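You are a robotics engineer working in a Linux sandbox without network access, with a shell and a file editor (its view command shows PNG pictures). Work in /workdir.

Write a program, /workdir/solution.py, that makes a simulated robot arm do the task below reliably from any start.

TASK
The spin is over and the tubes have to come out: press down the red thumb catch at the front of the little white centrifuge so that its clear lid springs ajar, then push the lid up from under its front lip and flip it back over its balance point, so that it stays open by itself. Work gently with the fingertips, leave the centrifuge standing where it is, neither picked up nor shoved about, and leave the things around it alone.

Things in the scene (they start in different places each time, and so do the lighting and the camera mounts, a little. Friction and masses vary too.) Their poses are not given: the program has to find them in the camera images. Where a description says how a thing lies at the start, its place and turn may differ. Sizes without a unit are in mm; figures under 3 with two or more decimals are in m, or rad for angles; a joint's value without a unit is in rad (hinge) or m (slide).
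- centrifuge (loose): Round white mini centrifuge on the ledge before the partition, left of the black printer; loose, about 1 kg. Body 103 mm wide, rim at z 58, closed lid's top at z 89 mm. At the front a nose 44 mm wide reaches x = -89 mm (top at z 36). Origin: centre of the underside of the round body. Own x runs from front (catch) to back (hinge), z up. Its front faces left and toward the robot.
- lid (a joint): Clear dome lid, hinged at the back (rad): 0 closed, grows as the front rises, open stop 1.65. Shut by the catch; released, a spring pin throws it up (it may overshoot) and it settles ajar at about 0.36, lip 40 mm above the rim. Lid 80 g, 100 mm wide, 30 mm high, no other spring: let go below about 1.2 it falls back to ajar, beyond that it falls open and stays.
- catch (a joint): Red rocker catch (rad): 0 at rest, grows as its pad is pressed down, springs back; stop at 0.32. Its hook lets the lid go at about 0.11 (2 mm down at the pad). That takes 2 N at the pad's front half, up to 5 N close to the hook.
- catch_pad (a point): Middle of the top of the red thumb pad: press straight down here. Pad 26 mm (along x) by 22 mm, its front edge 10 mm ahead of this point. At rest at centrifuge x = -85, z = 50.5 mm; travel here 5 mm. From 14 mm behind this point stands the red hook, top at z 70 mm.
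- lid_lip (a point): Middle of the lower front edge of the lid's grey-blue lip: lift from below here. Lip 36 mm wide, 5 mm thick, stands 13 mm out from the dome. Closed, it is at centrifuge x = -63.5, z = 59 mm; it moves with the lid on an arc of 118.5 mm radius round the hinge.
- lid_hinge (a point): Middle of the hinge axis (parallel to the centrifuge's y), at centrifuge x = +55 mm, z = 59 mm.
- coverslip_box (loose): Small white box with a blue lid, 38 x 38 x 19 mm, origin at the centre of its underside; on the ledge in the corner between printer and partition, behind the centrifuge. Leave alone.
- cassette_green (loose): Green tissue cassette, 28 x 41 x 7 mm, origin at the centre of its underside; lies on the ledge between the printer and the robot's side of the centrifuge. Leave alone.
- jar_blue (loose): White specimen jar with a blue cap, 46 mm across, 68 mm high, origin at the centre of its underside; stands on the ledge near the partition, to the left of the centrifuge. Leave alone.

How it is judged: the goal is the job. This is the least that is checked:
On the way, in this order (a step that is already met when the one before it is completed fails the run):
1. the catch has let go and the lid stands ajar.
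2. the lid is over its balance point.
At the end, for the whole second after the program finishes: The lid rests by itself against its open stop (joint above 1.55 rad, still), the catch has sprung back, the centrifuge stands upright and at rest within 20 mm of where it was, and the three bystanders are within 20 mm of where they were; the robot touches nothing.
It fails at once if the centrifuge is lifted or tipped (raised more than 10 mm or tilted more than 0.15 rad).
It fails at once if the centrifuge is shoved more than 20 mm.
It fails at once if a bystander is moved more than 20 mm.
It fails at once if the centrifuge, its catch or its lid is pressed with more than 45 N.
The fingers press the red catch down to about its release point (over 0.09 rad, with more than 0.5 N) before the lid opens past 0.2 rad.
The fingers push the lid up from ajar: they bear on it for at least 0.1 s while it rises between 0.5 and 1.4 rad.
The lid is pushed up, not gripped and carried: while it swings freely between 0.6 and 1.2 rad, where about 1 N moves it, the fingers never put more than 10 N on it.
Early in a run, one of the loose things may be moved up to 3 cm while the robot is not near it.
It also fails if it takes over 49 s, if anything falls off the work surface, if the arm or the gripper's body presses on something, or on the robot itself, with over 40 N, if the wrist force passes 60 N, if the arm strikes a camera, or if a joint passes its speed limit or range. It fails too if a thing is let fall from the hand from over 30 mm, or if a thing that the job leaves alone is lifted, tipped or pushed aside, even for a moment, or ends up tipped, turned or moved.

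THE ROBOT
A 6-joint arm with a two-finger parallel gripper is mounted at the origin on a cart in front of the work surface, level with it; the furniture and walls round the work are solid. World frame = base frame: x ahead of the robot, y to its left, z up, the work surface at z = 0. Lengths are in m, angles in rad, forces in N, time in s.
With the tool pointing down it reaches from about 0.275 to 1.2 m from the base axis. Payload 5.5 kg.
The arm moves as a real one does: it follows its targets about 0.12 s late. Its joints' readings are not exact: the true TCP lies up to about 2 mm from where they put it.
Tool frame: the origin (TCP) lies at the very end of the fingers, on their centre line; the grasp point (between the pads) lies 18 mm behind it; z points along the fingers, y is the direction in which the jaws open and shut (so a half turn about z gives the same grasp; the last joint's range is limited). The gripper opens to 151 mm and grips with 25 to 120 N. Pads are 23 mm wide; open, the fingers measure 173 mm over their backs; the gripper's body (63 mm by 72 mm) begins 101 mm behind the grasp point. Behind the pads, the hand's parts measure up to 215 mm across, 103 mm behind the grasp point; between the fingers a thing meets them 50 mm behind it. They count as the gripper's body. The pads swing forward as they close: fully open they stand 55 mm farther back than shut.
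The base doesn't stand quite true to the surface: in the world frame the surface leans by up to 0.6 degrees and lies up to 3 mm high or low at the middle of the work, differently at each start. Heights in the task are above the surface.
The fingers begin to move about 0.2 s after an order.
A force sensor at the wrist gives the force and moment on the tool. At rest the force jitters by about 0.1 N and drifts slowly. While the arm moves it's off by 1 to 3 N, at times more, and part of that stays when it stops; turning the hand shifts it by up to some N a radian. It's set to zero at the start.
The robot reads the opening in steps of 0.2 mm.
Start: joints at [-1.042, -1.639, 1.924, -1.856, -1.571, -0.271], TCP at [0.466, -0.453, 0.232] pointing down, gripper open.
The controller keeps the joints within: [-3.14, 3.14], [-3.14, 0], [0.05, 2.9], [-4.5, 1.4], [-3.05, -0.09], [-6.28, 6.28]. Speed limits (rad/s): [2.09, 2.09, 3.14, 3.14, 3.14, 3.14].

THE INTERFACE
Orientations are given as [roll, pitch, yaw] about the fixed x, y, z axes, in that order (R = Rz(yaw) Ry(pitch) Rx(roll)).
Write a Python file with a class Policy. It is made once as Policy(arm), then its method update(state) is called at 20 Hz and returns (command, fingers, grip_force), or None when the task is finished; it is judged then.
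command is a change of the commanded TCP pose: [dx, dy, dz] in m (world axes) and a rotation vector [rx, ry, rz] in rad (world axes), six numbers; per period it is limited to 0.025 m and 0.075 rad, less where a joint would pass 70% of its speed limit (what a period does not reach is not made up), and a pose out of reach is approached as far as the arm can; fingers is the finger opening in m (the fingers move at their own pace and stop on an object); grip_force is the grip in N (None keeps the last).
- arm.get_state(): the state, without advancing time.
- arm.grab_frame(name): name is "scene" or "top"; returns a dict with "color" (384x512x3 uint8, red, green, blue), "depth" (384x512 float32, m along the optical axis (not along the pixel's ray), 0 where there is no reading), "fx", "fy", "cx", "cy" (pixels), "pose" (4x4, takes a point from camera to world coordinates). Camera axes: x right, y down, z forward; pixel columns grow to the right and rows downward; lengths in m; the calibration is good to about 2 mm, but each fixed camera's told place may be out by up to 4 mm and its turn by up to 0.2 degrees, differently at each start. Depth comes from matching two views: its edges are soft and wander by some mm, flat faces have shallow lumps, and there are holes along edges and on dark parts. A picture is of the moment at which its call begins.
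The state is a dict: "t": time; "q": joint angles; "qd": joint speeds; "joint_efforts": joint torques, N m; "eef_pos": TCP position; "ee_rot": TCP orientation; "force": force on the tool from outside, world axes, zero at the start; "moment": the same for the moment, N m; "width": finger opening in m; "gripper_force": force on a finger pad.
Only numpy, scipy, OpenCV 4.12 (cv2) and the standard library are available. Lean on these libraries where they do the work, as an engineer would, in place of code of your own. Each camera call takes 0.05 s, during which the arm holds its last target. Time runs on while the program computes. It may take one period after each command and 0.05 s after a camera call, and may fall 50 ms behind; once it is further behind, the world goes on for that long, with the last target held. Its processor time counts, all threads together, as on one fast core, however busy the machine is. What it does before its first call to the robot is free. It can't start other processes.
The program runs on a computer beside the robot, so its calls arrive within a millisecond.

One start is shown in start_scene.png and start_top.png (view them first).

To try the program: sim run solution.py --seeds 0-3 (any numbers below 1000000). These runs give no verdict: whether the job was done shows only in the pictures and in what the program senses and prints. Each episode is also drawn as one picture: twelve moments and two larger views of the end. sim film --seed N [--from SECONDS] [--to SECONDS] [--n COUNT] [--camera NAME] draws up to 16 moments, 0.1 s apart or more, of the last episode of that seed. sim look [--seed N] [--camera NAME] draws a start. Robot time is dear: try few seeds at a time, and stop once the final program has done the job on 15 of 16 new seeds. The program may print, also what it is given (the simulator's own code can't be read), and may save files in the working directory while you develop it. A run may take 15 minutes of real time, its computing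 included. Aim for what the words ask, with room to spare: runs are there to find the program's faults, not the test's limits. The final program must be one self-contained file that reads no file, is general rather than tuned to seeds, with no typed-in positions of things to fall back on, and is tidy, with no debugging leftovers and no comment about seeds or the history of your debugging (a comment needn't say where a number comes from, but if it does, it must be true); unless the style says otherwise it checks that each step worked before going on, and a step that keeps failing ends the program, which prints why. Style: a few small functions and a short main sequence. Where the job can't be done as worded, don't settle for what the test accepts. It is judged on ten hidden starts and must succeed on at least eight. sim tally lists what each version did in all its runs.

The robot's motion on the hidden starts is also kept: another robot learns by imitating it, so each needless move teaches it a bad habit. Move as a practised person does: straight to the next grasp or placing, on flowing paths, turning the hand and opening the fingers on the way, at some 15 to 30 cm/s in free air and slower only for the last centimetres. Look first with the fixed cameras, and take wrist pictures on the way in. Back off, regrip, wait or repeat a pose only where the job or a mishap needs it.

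View /workdir/start_scene.png

View /workdir/start_top.png

```bash
cd /workdir; ls -la; sim --help; sim run --help; sim film --help; sim look --help; nproc; python3 -c "import matplotlib; print(1)"
```

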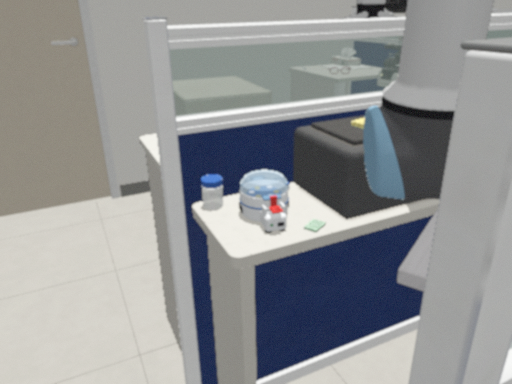

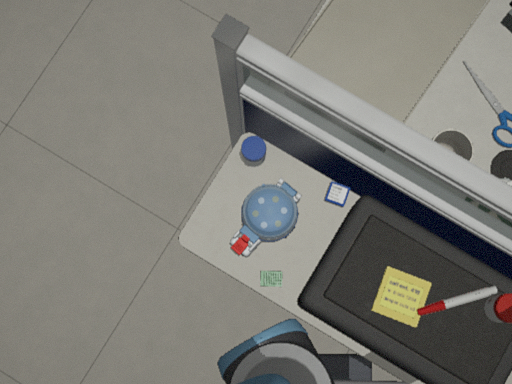

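```text
total 604
drwxr-xr-x  3 agent agent   4096 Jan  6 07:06 .
drwxr-xr-x 23 root  root    4096 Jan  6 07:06 ..
drwxr-xr-x  2 agent agent   4096 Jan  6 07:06 pics
-rw-r--r--  1 agent agent 272952 Jan  1  1970 start_scene.png
-rw-r--r--  1 agent agent 328956 Jan  1  1970 start_top.png
usage: sim [-h] {run,look,film,tally} ...

positional arguments:
  {run,look,film,tally}

options:
  -h, --help            show this help message and exit
usage: sim run [-h] [--seeds SEEDS] [--film] program

positional arguments:
  program

options:
  -h, --help     show this help message and exit
  --seeds SEEDS
  --film
usage: sim film [-h] [--seed SEED] [--from START] [--to STOP] [--n N]
                [--camera CAMERA]

options:
  -h, --help       show this help message and exit
  --seed SEED
  --from START
  --to STOP
  --n N
  --camera CAMERA
usage: sim look [-h] [--seed SEED] [--camera CAMERA]

options:
  -h, --help       show this help message and exit
  --seed SEED
  --camera CAMERA
4
Traceback (most recent call last):
  File "<string>", line 1, in <module>
    import matplotlib; print(1)
    ^^^^^^^^^^^^^^^^^
ModuleNotFoundError: No module named 'matplotlib'
```

```bash
cd /workdir; mkdir -p data; cat > grab.py <<'E'
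import pickle, time, numpy as np, os
class Policy:
    def __init__(s, arm):
        s.arm=arm; s.out=[]
    def update(s, st):
        s.out.append((st, s.arm.grab_frame("top"), s.arm.grab_frame("scene")))
        if len(s.out)<3: return np.zeros(6), 0.0, None
        n=len(os.listdir('/workdir/data'))
        pickle.dump(s.out, open(f'/workdir/data/g{n}_{os.getpid()}.pkl','wb'))
        print(n, st); 
        for f in s.out[0][1:]: print({k:v for k,v in f.items() if k not in('color','depth')})
        return None
E
sim run grab.py --seeds 0-3; ls data pics
```

```text
seed 0: ran (1.7 s)
  peaks (forces smoothed over 0.04 s; joint_speed as a share of its limit): {'wrist_N': 0.23, 'joint_speed': 0.0}
  printed:
    2 {'t': 0.3, 'q': array([-1.04199947, -1.63870091,  1.92419765, -1.85630368, -1.57079778,
           -0.27100393]), 'qd': array([ 1.36706921e-04, -3.41875447e-04,  5.20726539e-04, -2.82330069e-04,
            7.55940785e-04, -2.47529906e-05]), 'joint_efforts': array([-2.53765610e-01, -4.00730227e+01, -4.72963281e+01, -4.52998297e+00,
           -5.38404245e-03,  5.31234698e-04]), 'eef_pos': array([ 0.46619765, -0.45297281,  0.23201345]), 'ee_rot': array([ 3.14158841e+00, -9.83497566e-06, -7.70995538e-01]), 'force': array([-0.0804424 ,  0.00733346, -0.09057824]), 'moment': array([-0.01178385,  0.00774846, -0.0006763 ]), 'gripper_force': 0.0, 'width': 0.150722}
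    {'fx': 740.9416703299048, 'fy': 740.9416703299048, 'cx': 264.72253626489544, 'cy': 202.0932465826541, 'pose': array([[ 0.00405059, -0.98934349,  0.14554402,  0.27438616],
           [-0.99998637, -0.00352814,  0.00384764,  0.12180974],
           [-0.00329314, -0.14555762, -0.9893443 ,  1.36874548],
           [ 0.        ,  0.        ,  0.        ,  1.        ]])}
    {'fx': 419.3327603854972, 'fy': 419.3327603854972, 'cx': 254.97058288177286, 'cy': 186.24024517353078, 'pose': array([[-0.84926693, -0.17912078,  0.49665021,  0.01958384],
           [-0.52728427,  0.3354664 , -0.78066228,  0.7492973 ],
           [-0.02677662, -0.9248665 , -0.37934809,  0.38218374],
           [ 0.        ,  0.        ,  0.        ,  1.        ]])}
seed 1: ran (1.7 s)
  peaks (forces smoothed over 0.04 s; joint_speed as a share of its limit): {'wrist_N': 0.25, 'joint_speed': 0.0}
  printed:
    0 {'t': 0.3, 'q': array([-1.0419993 , -1.63869842,  1.92419917, -1.85629829, -1.57079758,
           -0.27100124]), 'qd': array([ 6.49843191e-04, -3.50213858e-04,  2.94256262e-07,  7.06984745e-04,
            6.95838981e-04, -1.79844758e-04]), 'joint_efforts': array([ 1.70174095e-01, -4.01693558e+01, -4.73154776e+01, -4.55169613e+00,
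            4.23037161e-02, -1.21556084e-02]), 'eef_pos': array([ 0.46619634, -0.45297021,  0.23201023]), 'ee_rot': array([ 3.14159112e+00, -8.34714448e-07, -7.70998059e-01]), 'force': array([-0.13861557, -0.11256044,  0.01919994]), 'moment': array([-0.00982233, -0.01632614, -0.00246449]), 'gripper_force': 0.0, 'width': 0.150722}
    {'fx': 740.9416703299048, 'fy': 740.9416703299048, 'cx': 264.72253626489544, 'cy': 202.0932465826541, 'pose': array([[-0.0192042 , -0.99341712,  0.11293192,  0.28769094],
           [-0.99979535,  0.01836235, -0.00849002,  0.11872915],
           [ 0.00636043, -0.11307185, -0.99356646,  1.36437098],
           [ 0.        ,  0.        ,  0.        ,  1.        ]])}
    {'fx': 419.3327603854972, 'fy': 419.3327603854972, 'cx': 254.97058288177286, 'cy': 186.24024517353078, 'pose': array([[-0.82500634, -0.22136256,  0.51996457,  0.03798649],
           [-0.56511412,  0.31786377, -0.76132033,  0.76942412],
           [ 0.00324992, -0.92193342, -0.38733474,  0.3834422 ],
           [ 0.        ,  0.        ,  0.        ,  1.        ]])}
seed 2: ran (1.7 s)
  peaks (forces smoothed over 0.04 s; joint_speed as a share of its limit): {'wrist_N': 0.29, 'joint_speed': 0.0}
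  printed:
    3 {'t': 0.3, 'q': array([-1.04200243, -1.6387033 ,  1.92420229, -1.8562993 , -1.5708065 ,
           -0.27100237]), 'qd': array([ 1.30945592e-04,  3.59862040e-04,  7.78491805e-04, -5.77694354e-04,
            4.06685500e-04, -8.15983682e-05]), 'joint_efforts': array([-3.57553843e-01, -4.00805503e+01, -4.72980277e+01, -4.53550509e+00,
            2.01785060e-02,  2.40961750e-03]), 'eef_pos': array([ 0.46619104, -0.45297209,  0.23201133]), 'ee_rot': array([ 3.14158179e+00, -1.11459221e-06, -7.71000064e-01]), 'force': array([ 0.10688803, -0.14253376, -0.03885096]), 'moment': array([ 0.00179332, -0.00416131, -0.00289719]), 'gripper_force': 0.0, 'width': 0.150722}
    {'fx': 740.9416703299048, 'fy': 740.9416703299048, 'cx': 264.72253626489544, 'cy': 202.0932465826541, 'pose': array([[-0.02885634, -0.98937149,  0.14251798,  0.25847318],
           [-0.99949376,  0.03047018,  0.00915391,  0.10177552],
           [-0.01339917, -0.14218168, -0.98974988,  1.38872396],
           [ 0.        ,  0.        ,  0.        ,  1.        ]])}
    {'fx': 419.3327603854972, 'fy': 419.3327603854972, 'cx': 254.97058288177286, 'cy': 186.24024517353078, 'pose': array([[-0.83320367, -0.21510985,  0.50941084,  0.01481203],
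           [-0.55296214,  0.3276622 , -0.76607464,  0.74681273],
           [-0.00212448, -0.91998111, -0.39195695,  0.38949627],
           [ 0.        ,  0.        ,  0.        ,  1.        ]])}
seed 3: ran (1.7 s)
  peaks (forces smoothed over 0.04 s; joint_speed as a share of its limit): {'wrist_N': 0.25, 'joint_speed': 0.0}
  printed:
    1 {'t': 0.3, 'q': array([-1.04199711, -1.6386984 ,  1.92420122, -1.85629953, -1.57079691,
           -0.27099776]), 'qd': array([ 0.00037334, -0.00069916,  0.00017357, -0.00061828,  0.00051288,
            0.00048737]), 'joint_efforts': array([-3.18316863e-01, -4.06965430e+01, -4.71764238e+01, -4.51069522e+00,
           -5.51528867e-02,  1.03012279e-02]), 'eef_pos': array([ 0.46619723, -0.45296849,  0.232009  ]), 'ee_rot': array([ 3.14159199e+00, -2.09496706e-07, -7.70999349e-01]), 'force': array([-0.01398013,  0.0598626 , -0.06732955]), 'moment': array([0.00102747, 0.00043551, 0.01353312]), 'gripper_force': 0.0, 'width': 0.150722}
    {'fx': 740.9416703299048, 'fy': 740.9416703299048, 'cx': 264.72253626489544, 'cy': 202.0932465826541, 'pose': array([[-0.01242667, -0.99030055,  0.13838497,  0.26267222],
           [-0.99988764,  0.01346695,  0.00658341,  0.10688208],
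           [-0.00838318, -0.13828761, -0.99035663,  1.3808174 ],
           [ 0.        ,  0.        ,  0.        ,  1.        ]])}
    {'fx': 419.3327603854972, 'fy': 419.3327603854972, 'cx': 254.97058288177286, 'cy': 186.24024517353078, 'pose': array([[-0.82614695, -0.22135309,  0.51815444,  0.02055207],
           [-0.56333595,  0.30560261, -0.7676325 ,  0.75961233],
           [ 0.01156847, -0.92607227, -0.37716882,  0.3857713 ],
           [ 0.        ,  0.        ,  0.        ,  1.        ]])}
seed 0 drawn, picture: /workdir/pics/film_4_0.png
seed 1 drawn, picture: /workdir/pics/film_4_1.png
seed 2 drawn, picture: /workdir/pics/film_4_2.png
seed 3 drawn, picture: /workdir/pics/film_4_3.png
4 run
data:
g0_866.pkl
g1_868.pkl
g2_863.pkl
g3_867.pkl

pics:
film_4_0.png
film_4_1.png
film_4_2.png
film_4_3.png
```

```bash
cd /workdir; cat > view.py <<'E'
import pickle,glob,cv2,numpy as np
def cloud(f):
    v,u=np.indices(f['depth'].shape); d=f['depth']
    P=np.stack([(u-f['cx'])/f['fx']*d,(v-f['cy'])/f['fy']*d,d],-1)
    return P@f['pose'][:3,:3].T+f['pose'][:3,3]
rows=[]
for fn in sorted(glob.glob('data/g*')):
    o=pickle.load(open(fn,'rb')); row=[]
    for f in o[0][1:]:
        P=cloud(f); c=f['color'].astype(int)
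        m=(c[...,0]>110)&(c[...,0]>2*c[...,1])&(c[...,0]>2*c[...,2])&(P[...,2]<.09)&(P[...,2]>0)&(f['depth']>0)
        v,u=np.nonzero(m); print(fn,len(u),np.median(P[m],0))
        u,v=int(np.median(u)),int(np.median(v))
        if f is o[0][1]: u+=15;v-=25
        else: v-=10
        sl=np.s_[v-50:v+50,u-50:u+50]
        row.append(cv2.resize(f['color'][sl][...,::-1],None,fx=4,fy=4,interpolation=cv2.INTER_CUBIC))
        z=cv2.applyColorMap(np.clip((P[...,2]+.01)/.11*255,0,255).astype(np.uint8),cv2.COLORMAP_TURBO); z[f['depth']==0]=0
        row.append(cv2.resize(z[sl],None,fx=4,fy=4,interpolation=0))
    rows.append(np.hstack(row))
cv2.imwrite('v.png',np.vstack(rows))
E
python3 view.py
```

View /workdir/v.png

View /workdir/pics/film_4_0.png

```text
data/g0_866.pkl 190 [0.40445984 0.17130731 0.05128226]
data/g0_866.pkl 112 [0.41341455 0.16275903 0.04676058]
data/g1_868.pkl 164 [0.39325992 0.17909827 0.04814125]
data/g1_868.pkl 128 [0.39585721 0.18229105 0.0498981 ]
data/g2_863.pkl 184 [0.4293989  0.190095   0.06249724]
data/g2_863.pkl 100 [0.42465629 0.18390796 0.05383283]
data/g3_867.pkl 173 [0.42355111 0.22700308 0.05411214]
data/g3_867.pkl 134 [0.42271399 0.22078318 0.04397478]
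```

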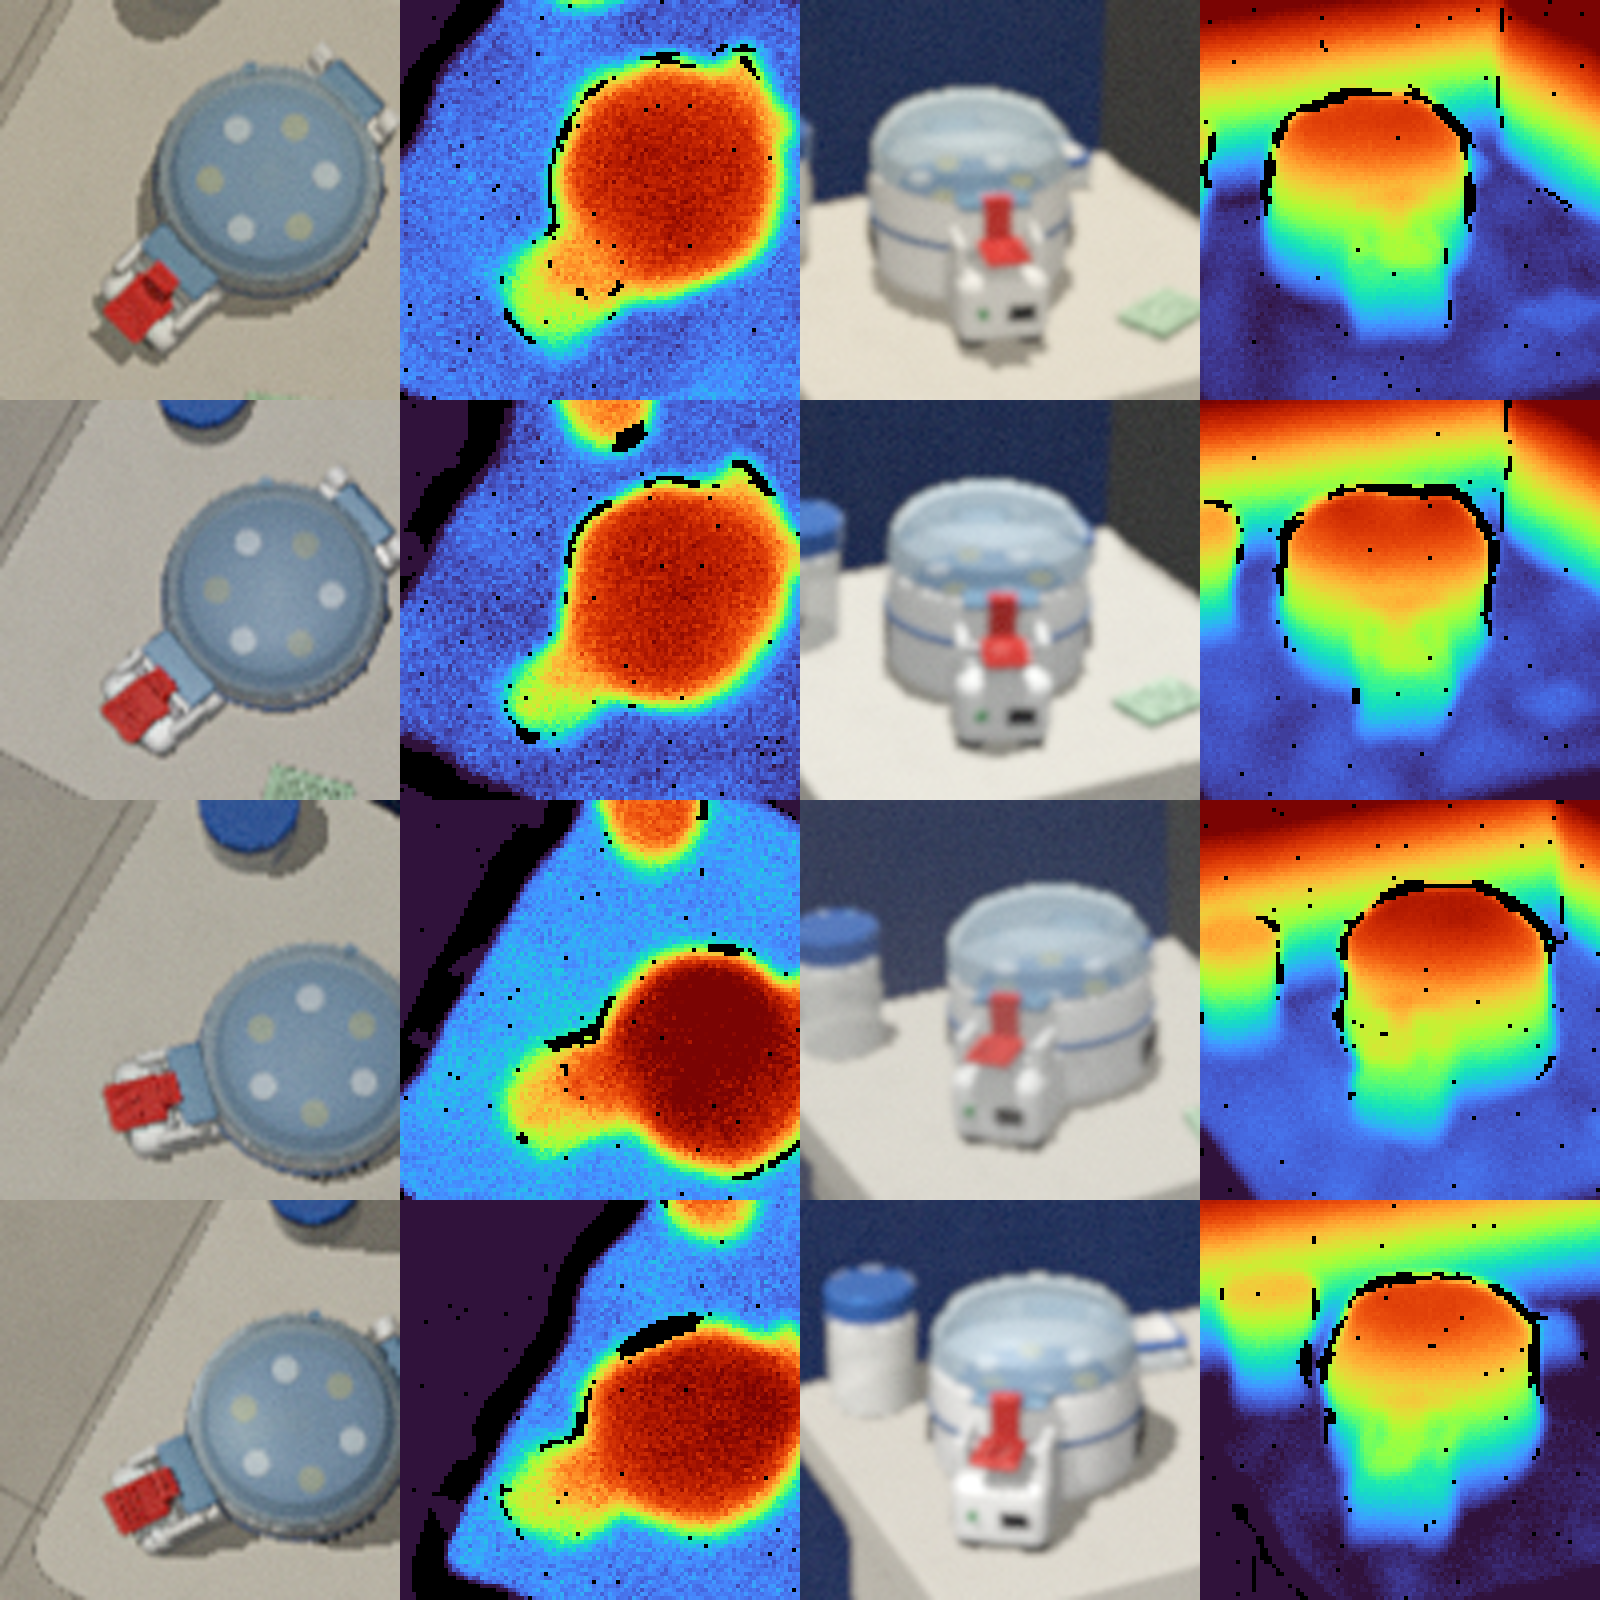

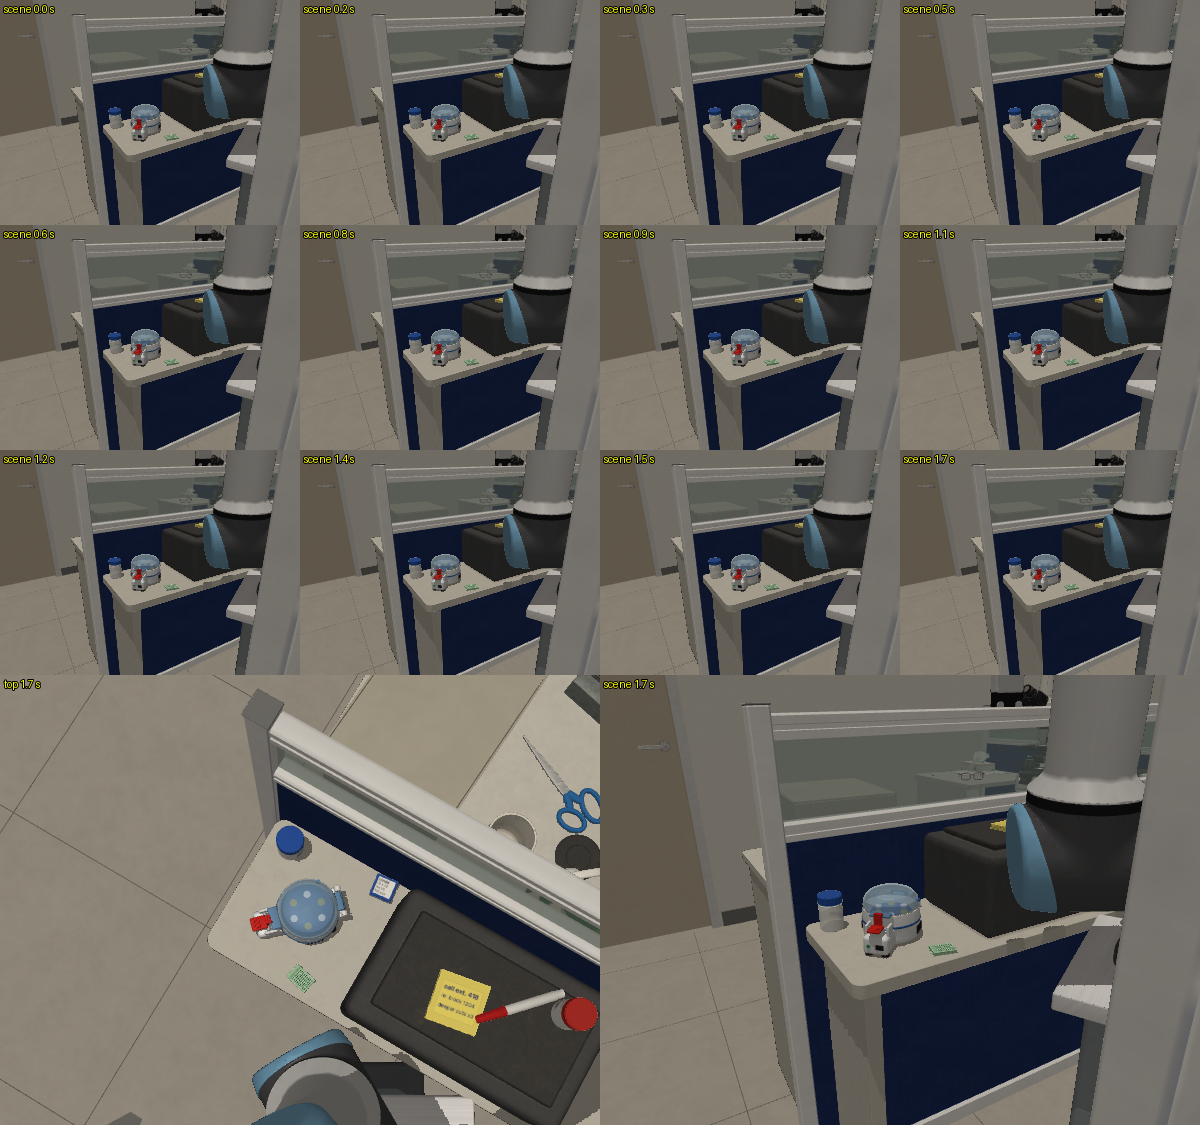

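```bash
cd /workdir; cat > hm.py <<'E'
import pickle,glob,cv2,numpy as np
def cloud(f):
    v,u=np.indices(f['depth'].shape); d=f['depth']
    P=np.stack([(u-f['cx'])/f['fx']*d,(v-f['cy'])/f['fy']*d,d],-1)
    return P@f['pose'][:3,:3].T+f['pose'][:3,3]
ims=[]
for fn in sorted(glob.glob('data/g*')):
    o=pickle.load(open(fn,'rb'))
    H=np.full((300,300),-1.)
    for f in o[0][1:]:
        P=cloud(f)[f['depth']>0]
        i=((1.0-P[:,0])/.004).astype(int); j=((.6-P[:,1])/.004).astype(int)
        k=(i>=0)&(i<300)&(j>=0)&(j<300)
        np.maximum.at(H,(i[k],j[k]),P[k,2])
        m=(abs(P[:,2])<.02)&(np.hypot(P[:,0]-.45,P[:,1]-.15)<.15)
        print(fn,np.percentile(P[m,2],[10,25,50,75]))
    z=cv2.applyColorMap(np.clip((H+.05)/.6*255,0,255).astype(np.uint8),cv2.COLORMAP_TURBO); z[H<-.05]=0
    z=cv2.resize(z,None,fx=2.5,fy=2.5,interpolation=0)
    for a in np.arange(-.6,1.01,.1):
        cv2.line(z,(0,int((1-a)*625)),(750,int((1-a)*625)),(90,90,90)); cv2.putText(z,f'{a:.1f}',(0,int((1-a)*625)),0,.4,(255,255,255))
        cv2.line(z,(int((.6-a)*625),0),(int((.6-a)*625),750),(90,90,90)); cv2.putText(z,f'{a:.1f}',(int((.6-a)*625),745),0,.4,(255,255,255))
    ims.append(z)
    for x,y in[(.4,-.1),(.35,-.2),(.3,-.25),(.3,-.3),(.45,-.1)]: print(x,y,H[int((1-x)/.004),int((.6-y)/.004)].round(3),end='; ')
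    print('\n',H[75:125,100:150].max())
cv2.imwrite('v.png',np.vstack([np.hstack(ims[:2]),np.hstack(ims[2:4])]))
E
python3 hm.py; sim look --seed 0 --camera x
```

View /workdir/v.png

```text
data/g0_866.pkl [-3.86219267e-05  2.68832935e-03  5.40464553e-03  8.22530870e-03]
data/g0_866.pkl [-0.01017746 -0.00637732 -0.00433344 -0.00220711]
0.4 -0.1 0.167; 0.35 -0.2 0.16; 0.3 -0.25 0.211; 0.3 -0.3 -1.0; 0.45 -0.1 0.146; 
 0.39757514930724813
data/g1_868.pkl [-0.00381323 -0.00101872  0.00180839  0.00451373]
data/g1_868.pkl [-0.00906923 -0.00329512 -0.00084613  0.00094863]
0.4 -0.1 0.163; 0.35 -0.2 0.159; 0.3 -0.25 0.183; 0.3 -0.3 -1.0; 0.45 -0.1 0.122; 
 0.3987563479316548
data/g2_863.pkl [0.0067686  0.00948265 0.01199805 0.01456728]
data/g2_863.pkl [-0.00734936 -0.00013565  0.00184917  0.0035773 ]
0.4 -0.1 0.173; 0.35 -0.2 0.164; 0.3 -0.25 0.232; 0.3 -0.3 -1.0; 0.45 -0.1 -1.0; 
 0.40633101437625596
data/g3_867.pkl [0.00180196 0.00465794 0.00755105 0.01064439]
data/g3_867.pkl [-0.01195094 -0.00957325 -0.0080642  -0.00598621]
0.4 -0.1 0.171; 0.35 -0.2 0.166; 0.3 -0.25 0.225; 0.3 -0.3 -1.0; 0.45 -0.1 0.122; 
 0.4041619128063215
refused: cameras: scene, top
```

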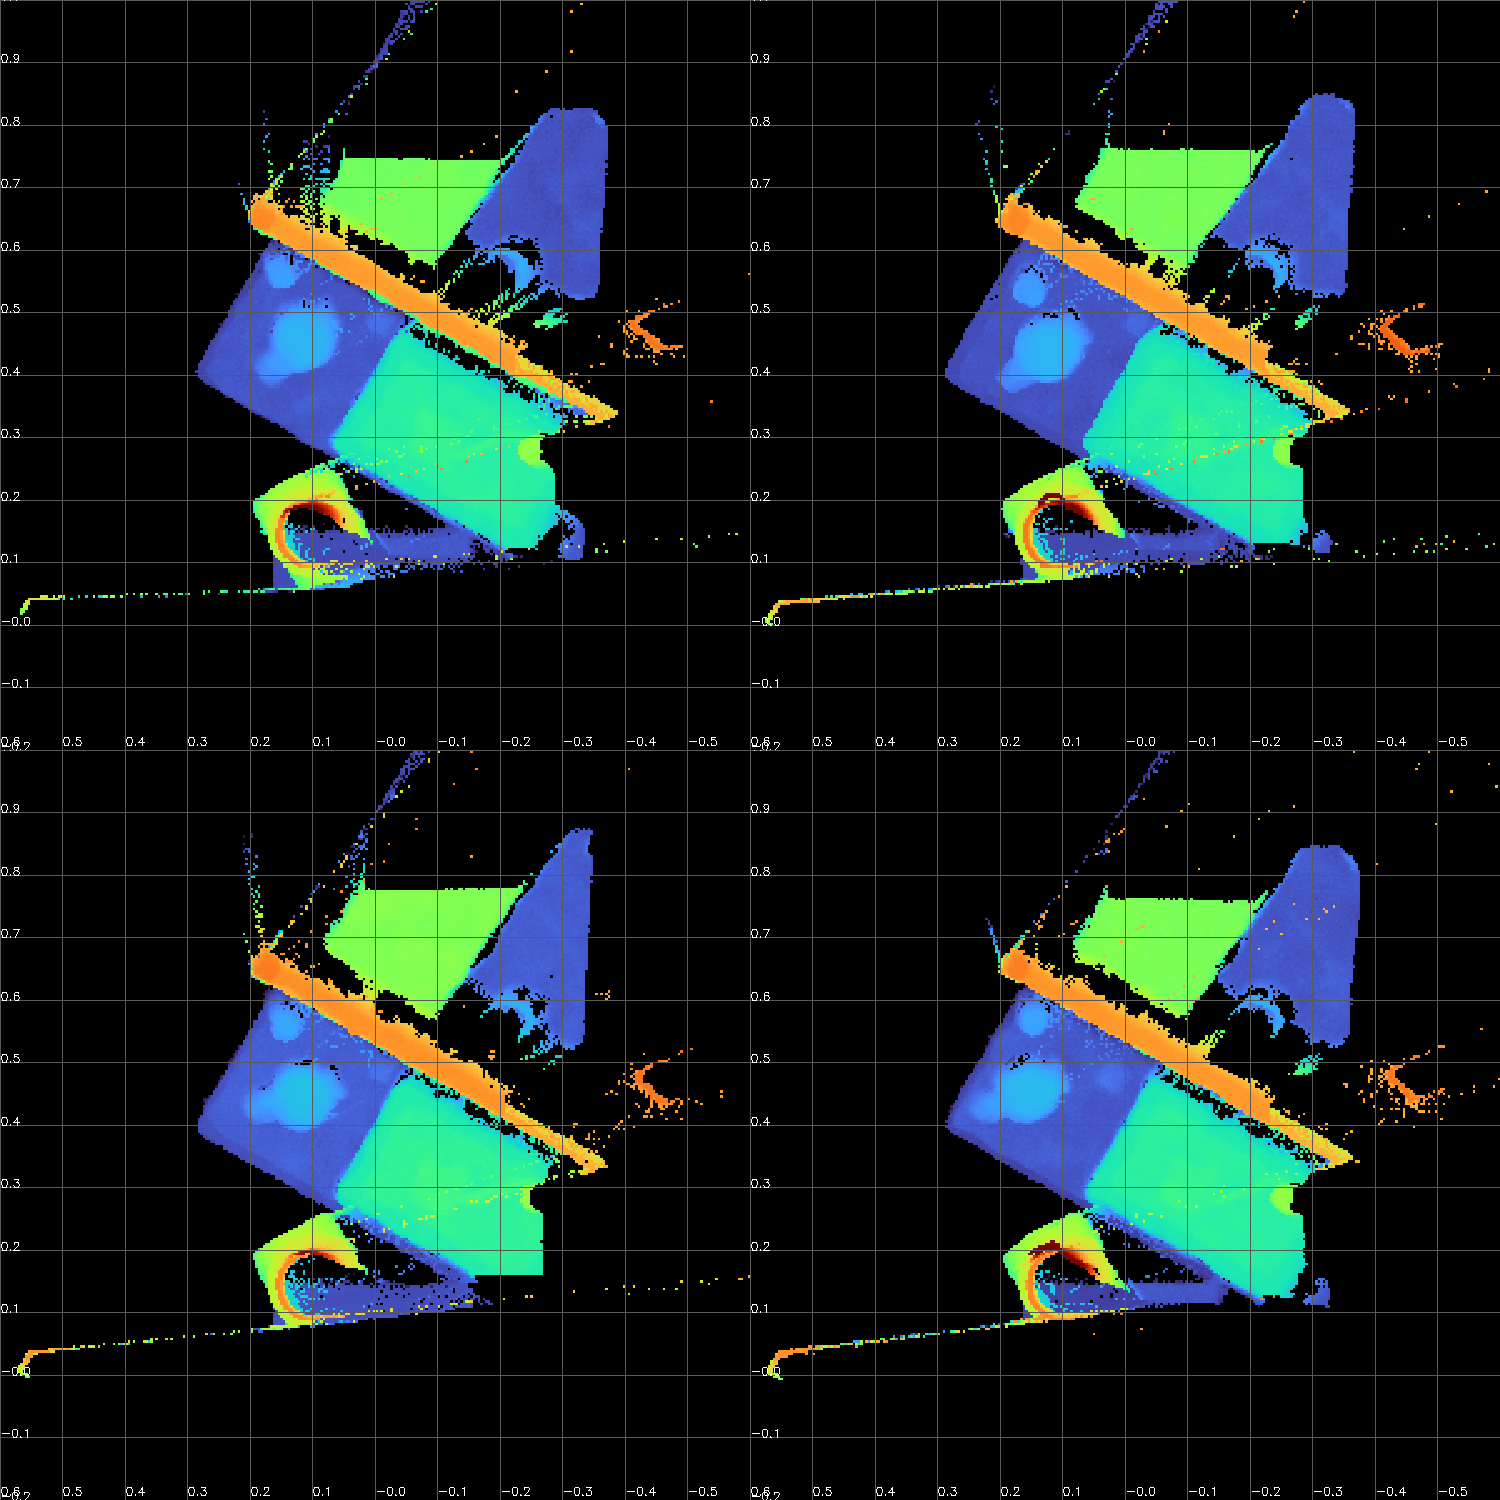

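```bash
cd /workdir; cat > p.py <<'E'
import pickle,glob,cv2,numpy as np
from view import cloud
rows=[]
for fn in sorted(glob.glob('data/g*')):
    o=pickle.load(open(fn,'rb')); row=[]
    for k in (1,2):
        f=o[0][k]; P=cloud(f); c=np.mean([a[k]['color'] for a in o],0)
        m=(c[...,0]>110)&(c[...,0]>2*c[...,1])&(c[...,0]>2*c[...,2])&(P[...,2]<.09)&(P[...,2]>0)&(f['depth']>0)
        v,u=np.nonzero(m);u,v=int(np.median(u)),int(np.median(v))
        row.append(cv2.resize(c[v-22:v+22,u-22:u+22,::-1],(400,400),interpolation=cv2.INTER_LANCZOS4))
        if k==1:
            c=f['color'].astype(float); s=c.sum(-1)+1
            b=(c[...,2]-c[...,0])/s
            row.append(cv2.resize(cv2.applyColorMap(np.clip(128+b*600,0,255).astype(np.uint8)[v-80:v+30,u-30:u+80],cv2.COLORMAP_TURBO),(400,400),interpolation=0))
            r=(c[...,0]-c[...,1])/s
            row.append(cv2.resize(cv2.applyColorMap(np.clip(r*400,0,255).astype(np.uint8)[v-22:v+22,u-22:u+22],cv2.COLORMAP_TURBO),(400,400),interpolation=0))
    rows.append(np.hstack(row))
cv2.imwrite('v.png',np.vstack(rows))
E
python3 p.py >/dev/null
```

View /workdir/v.png

```text
[ WARN:0@0.612] global loadsave.cpp:1063 imwrite_ Unsupported depth image for selected encoder is fallbacked to CV_8U.
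```

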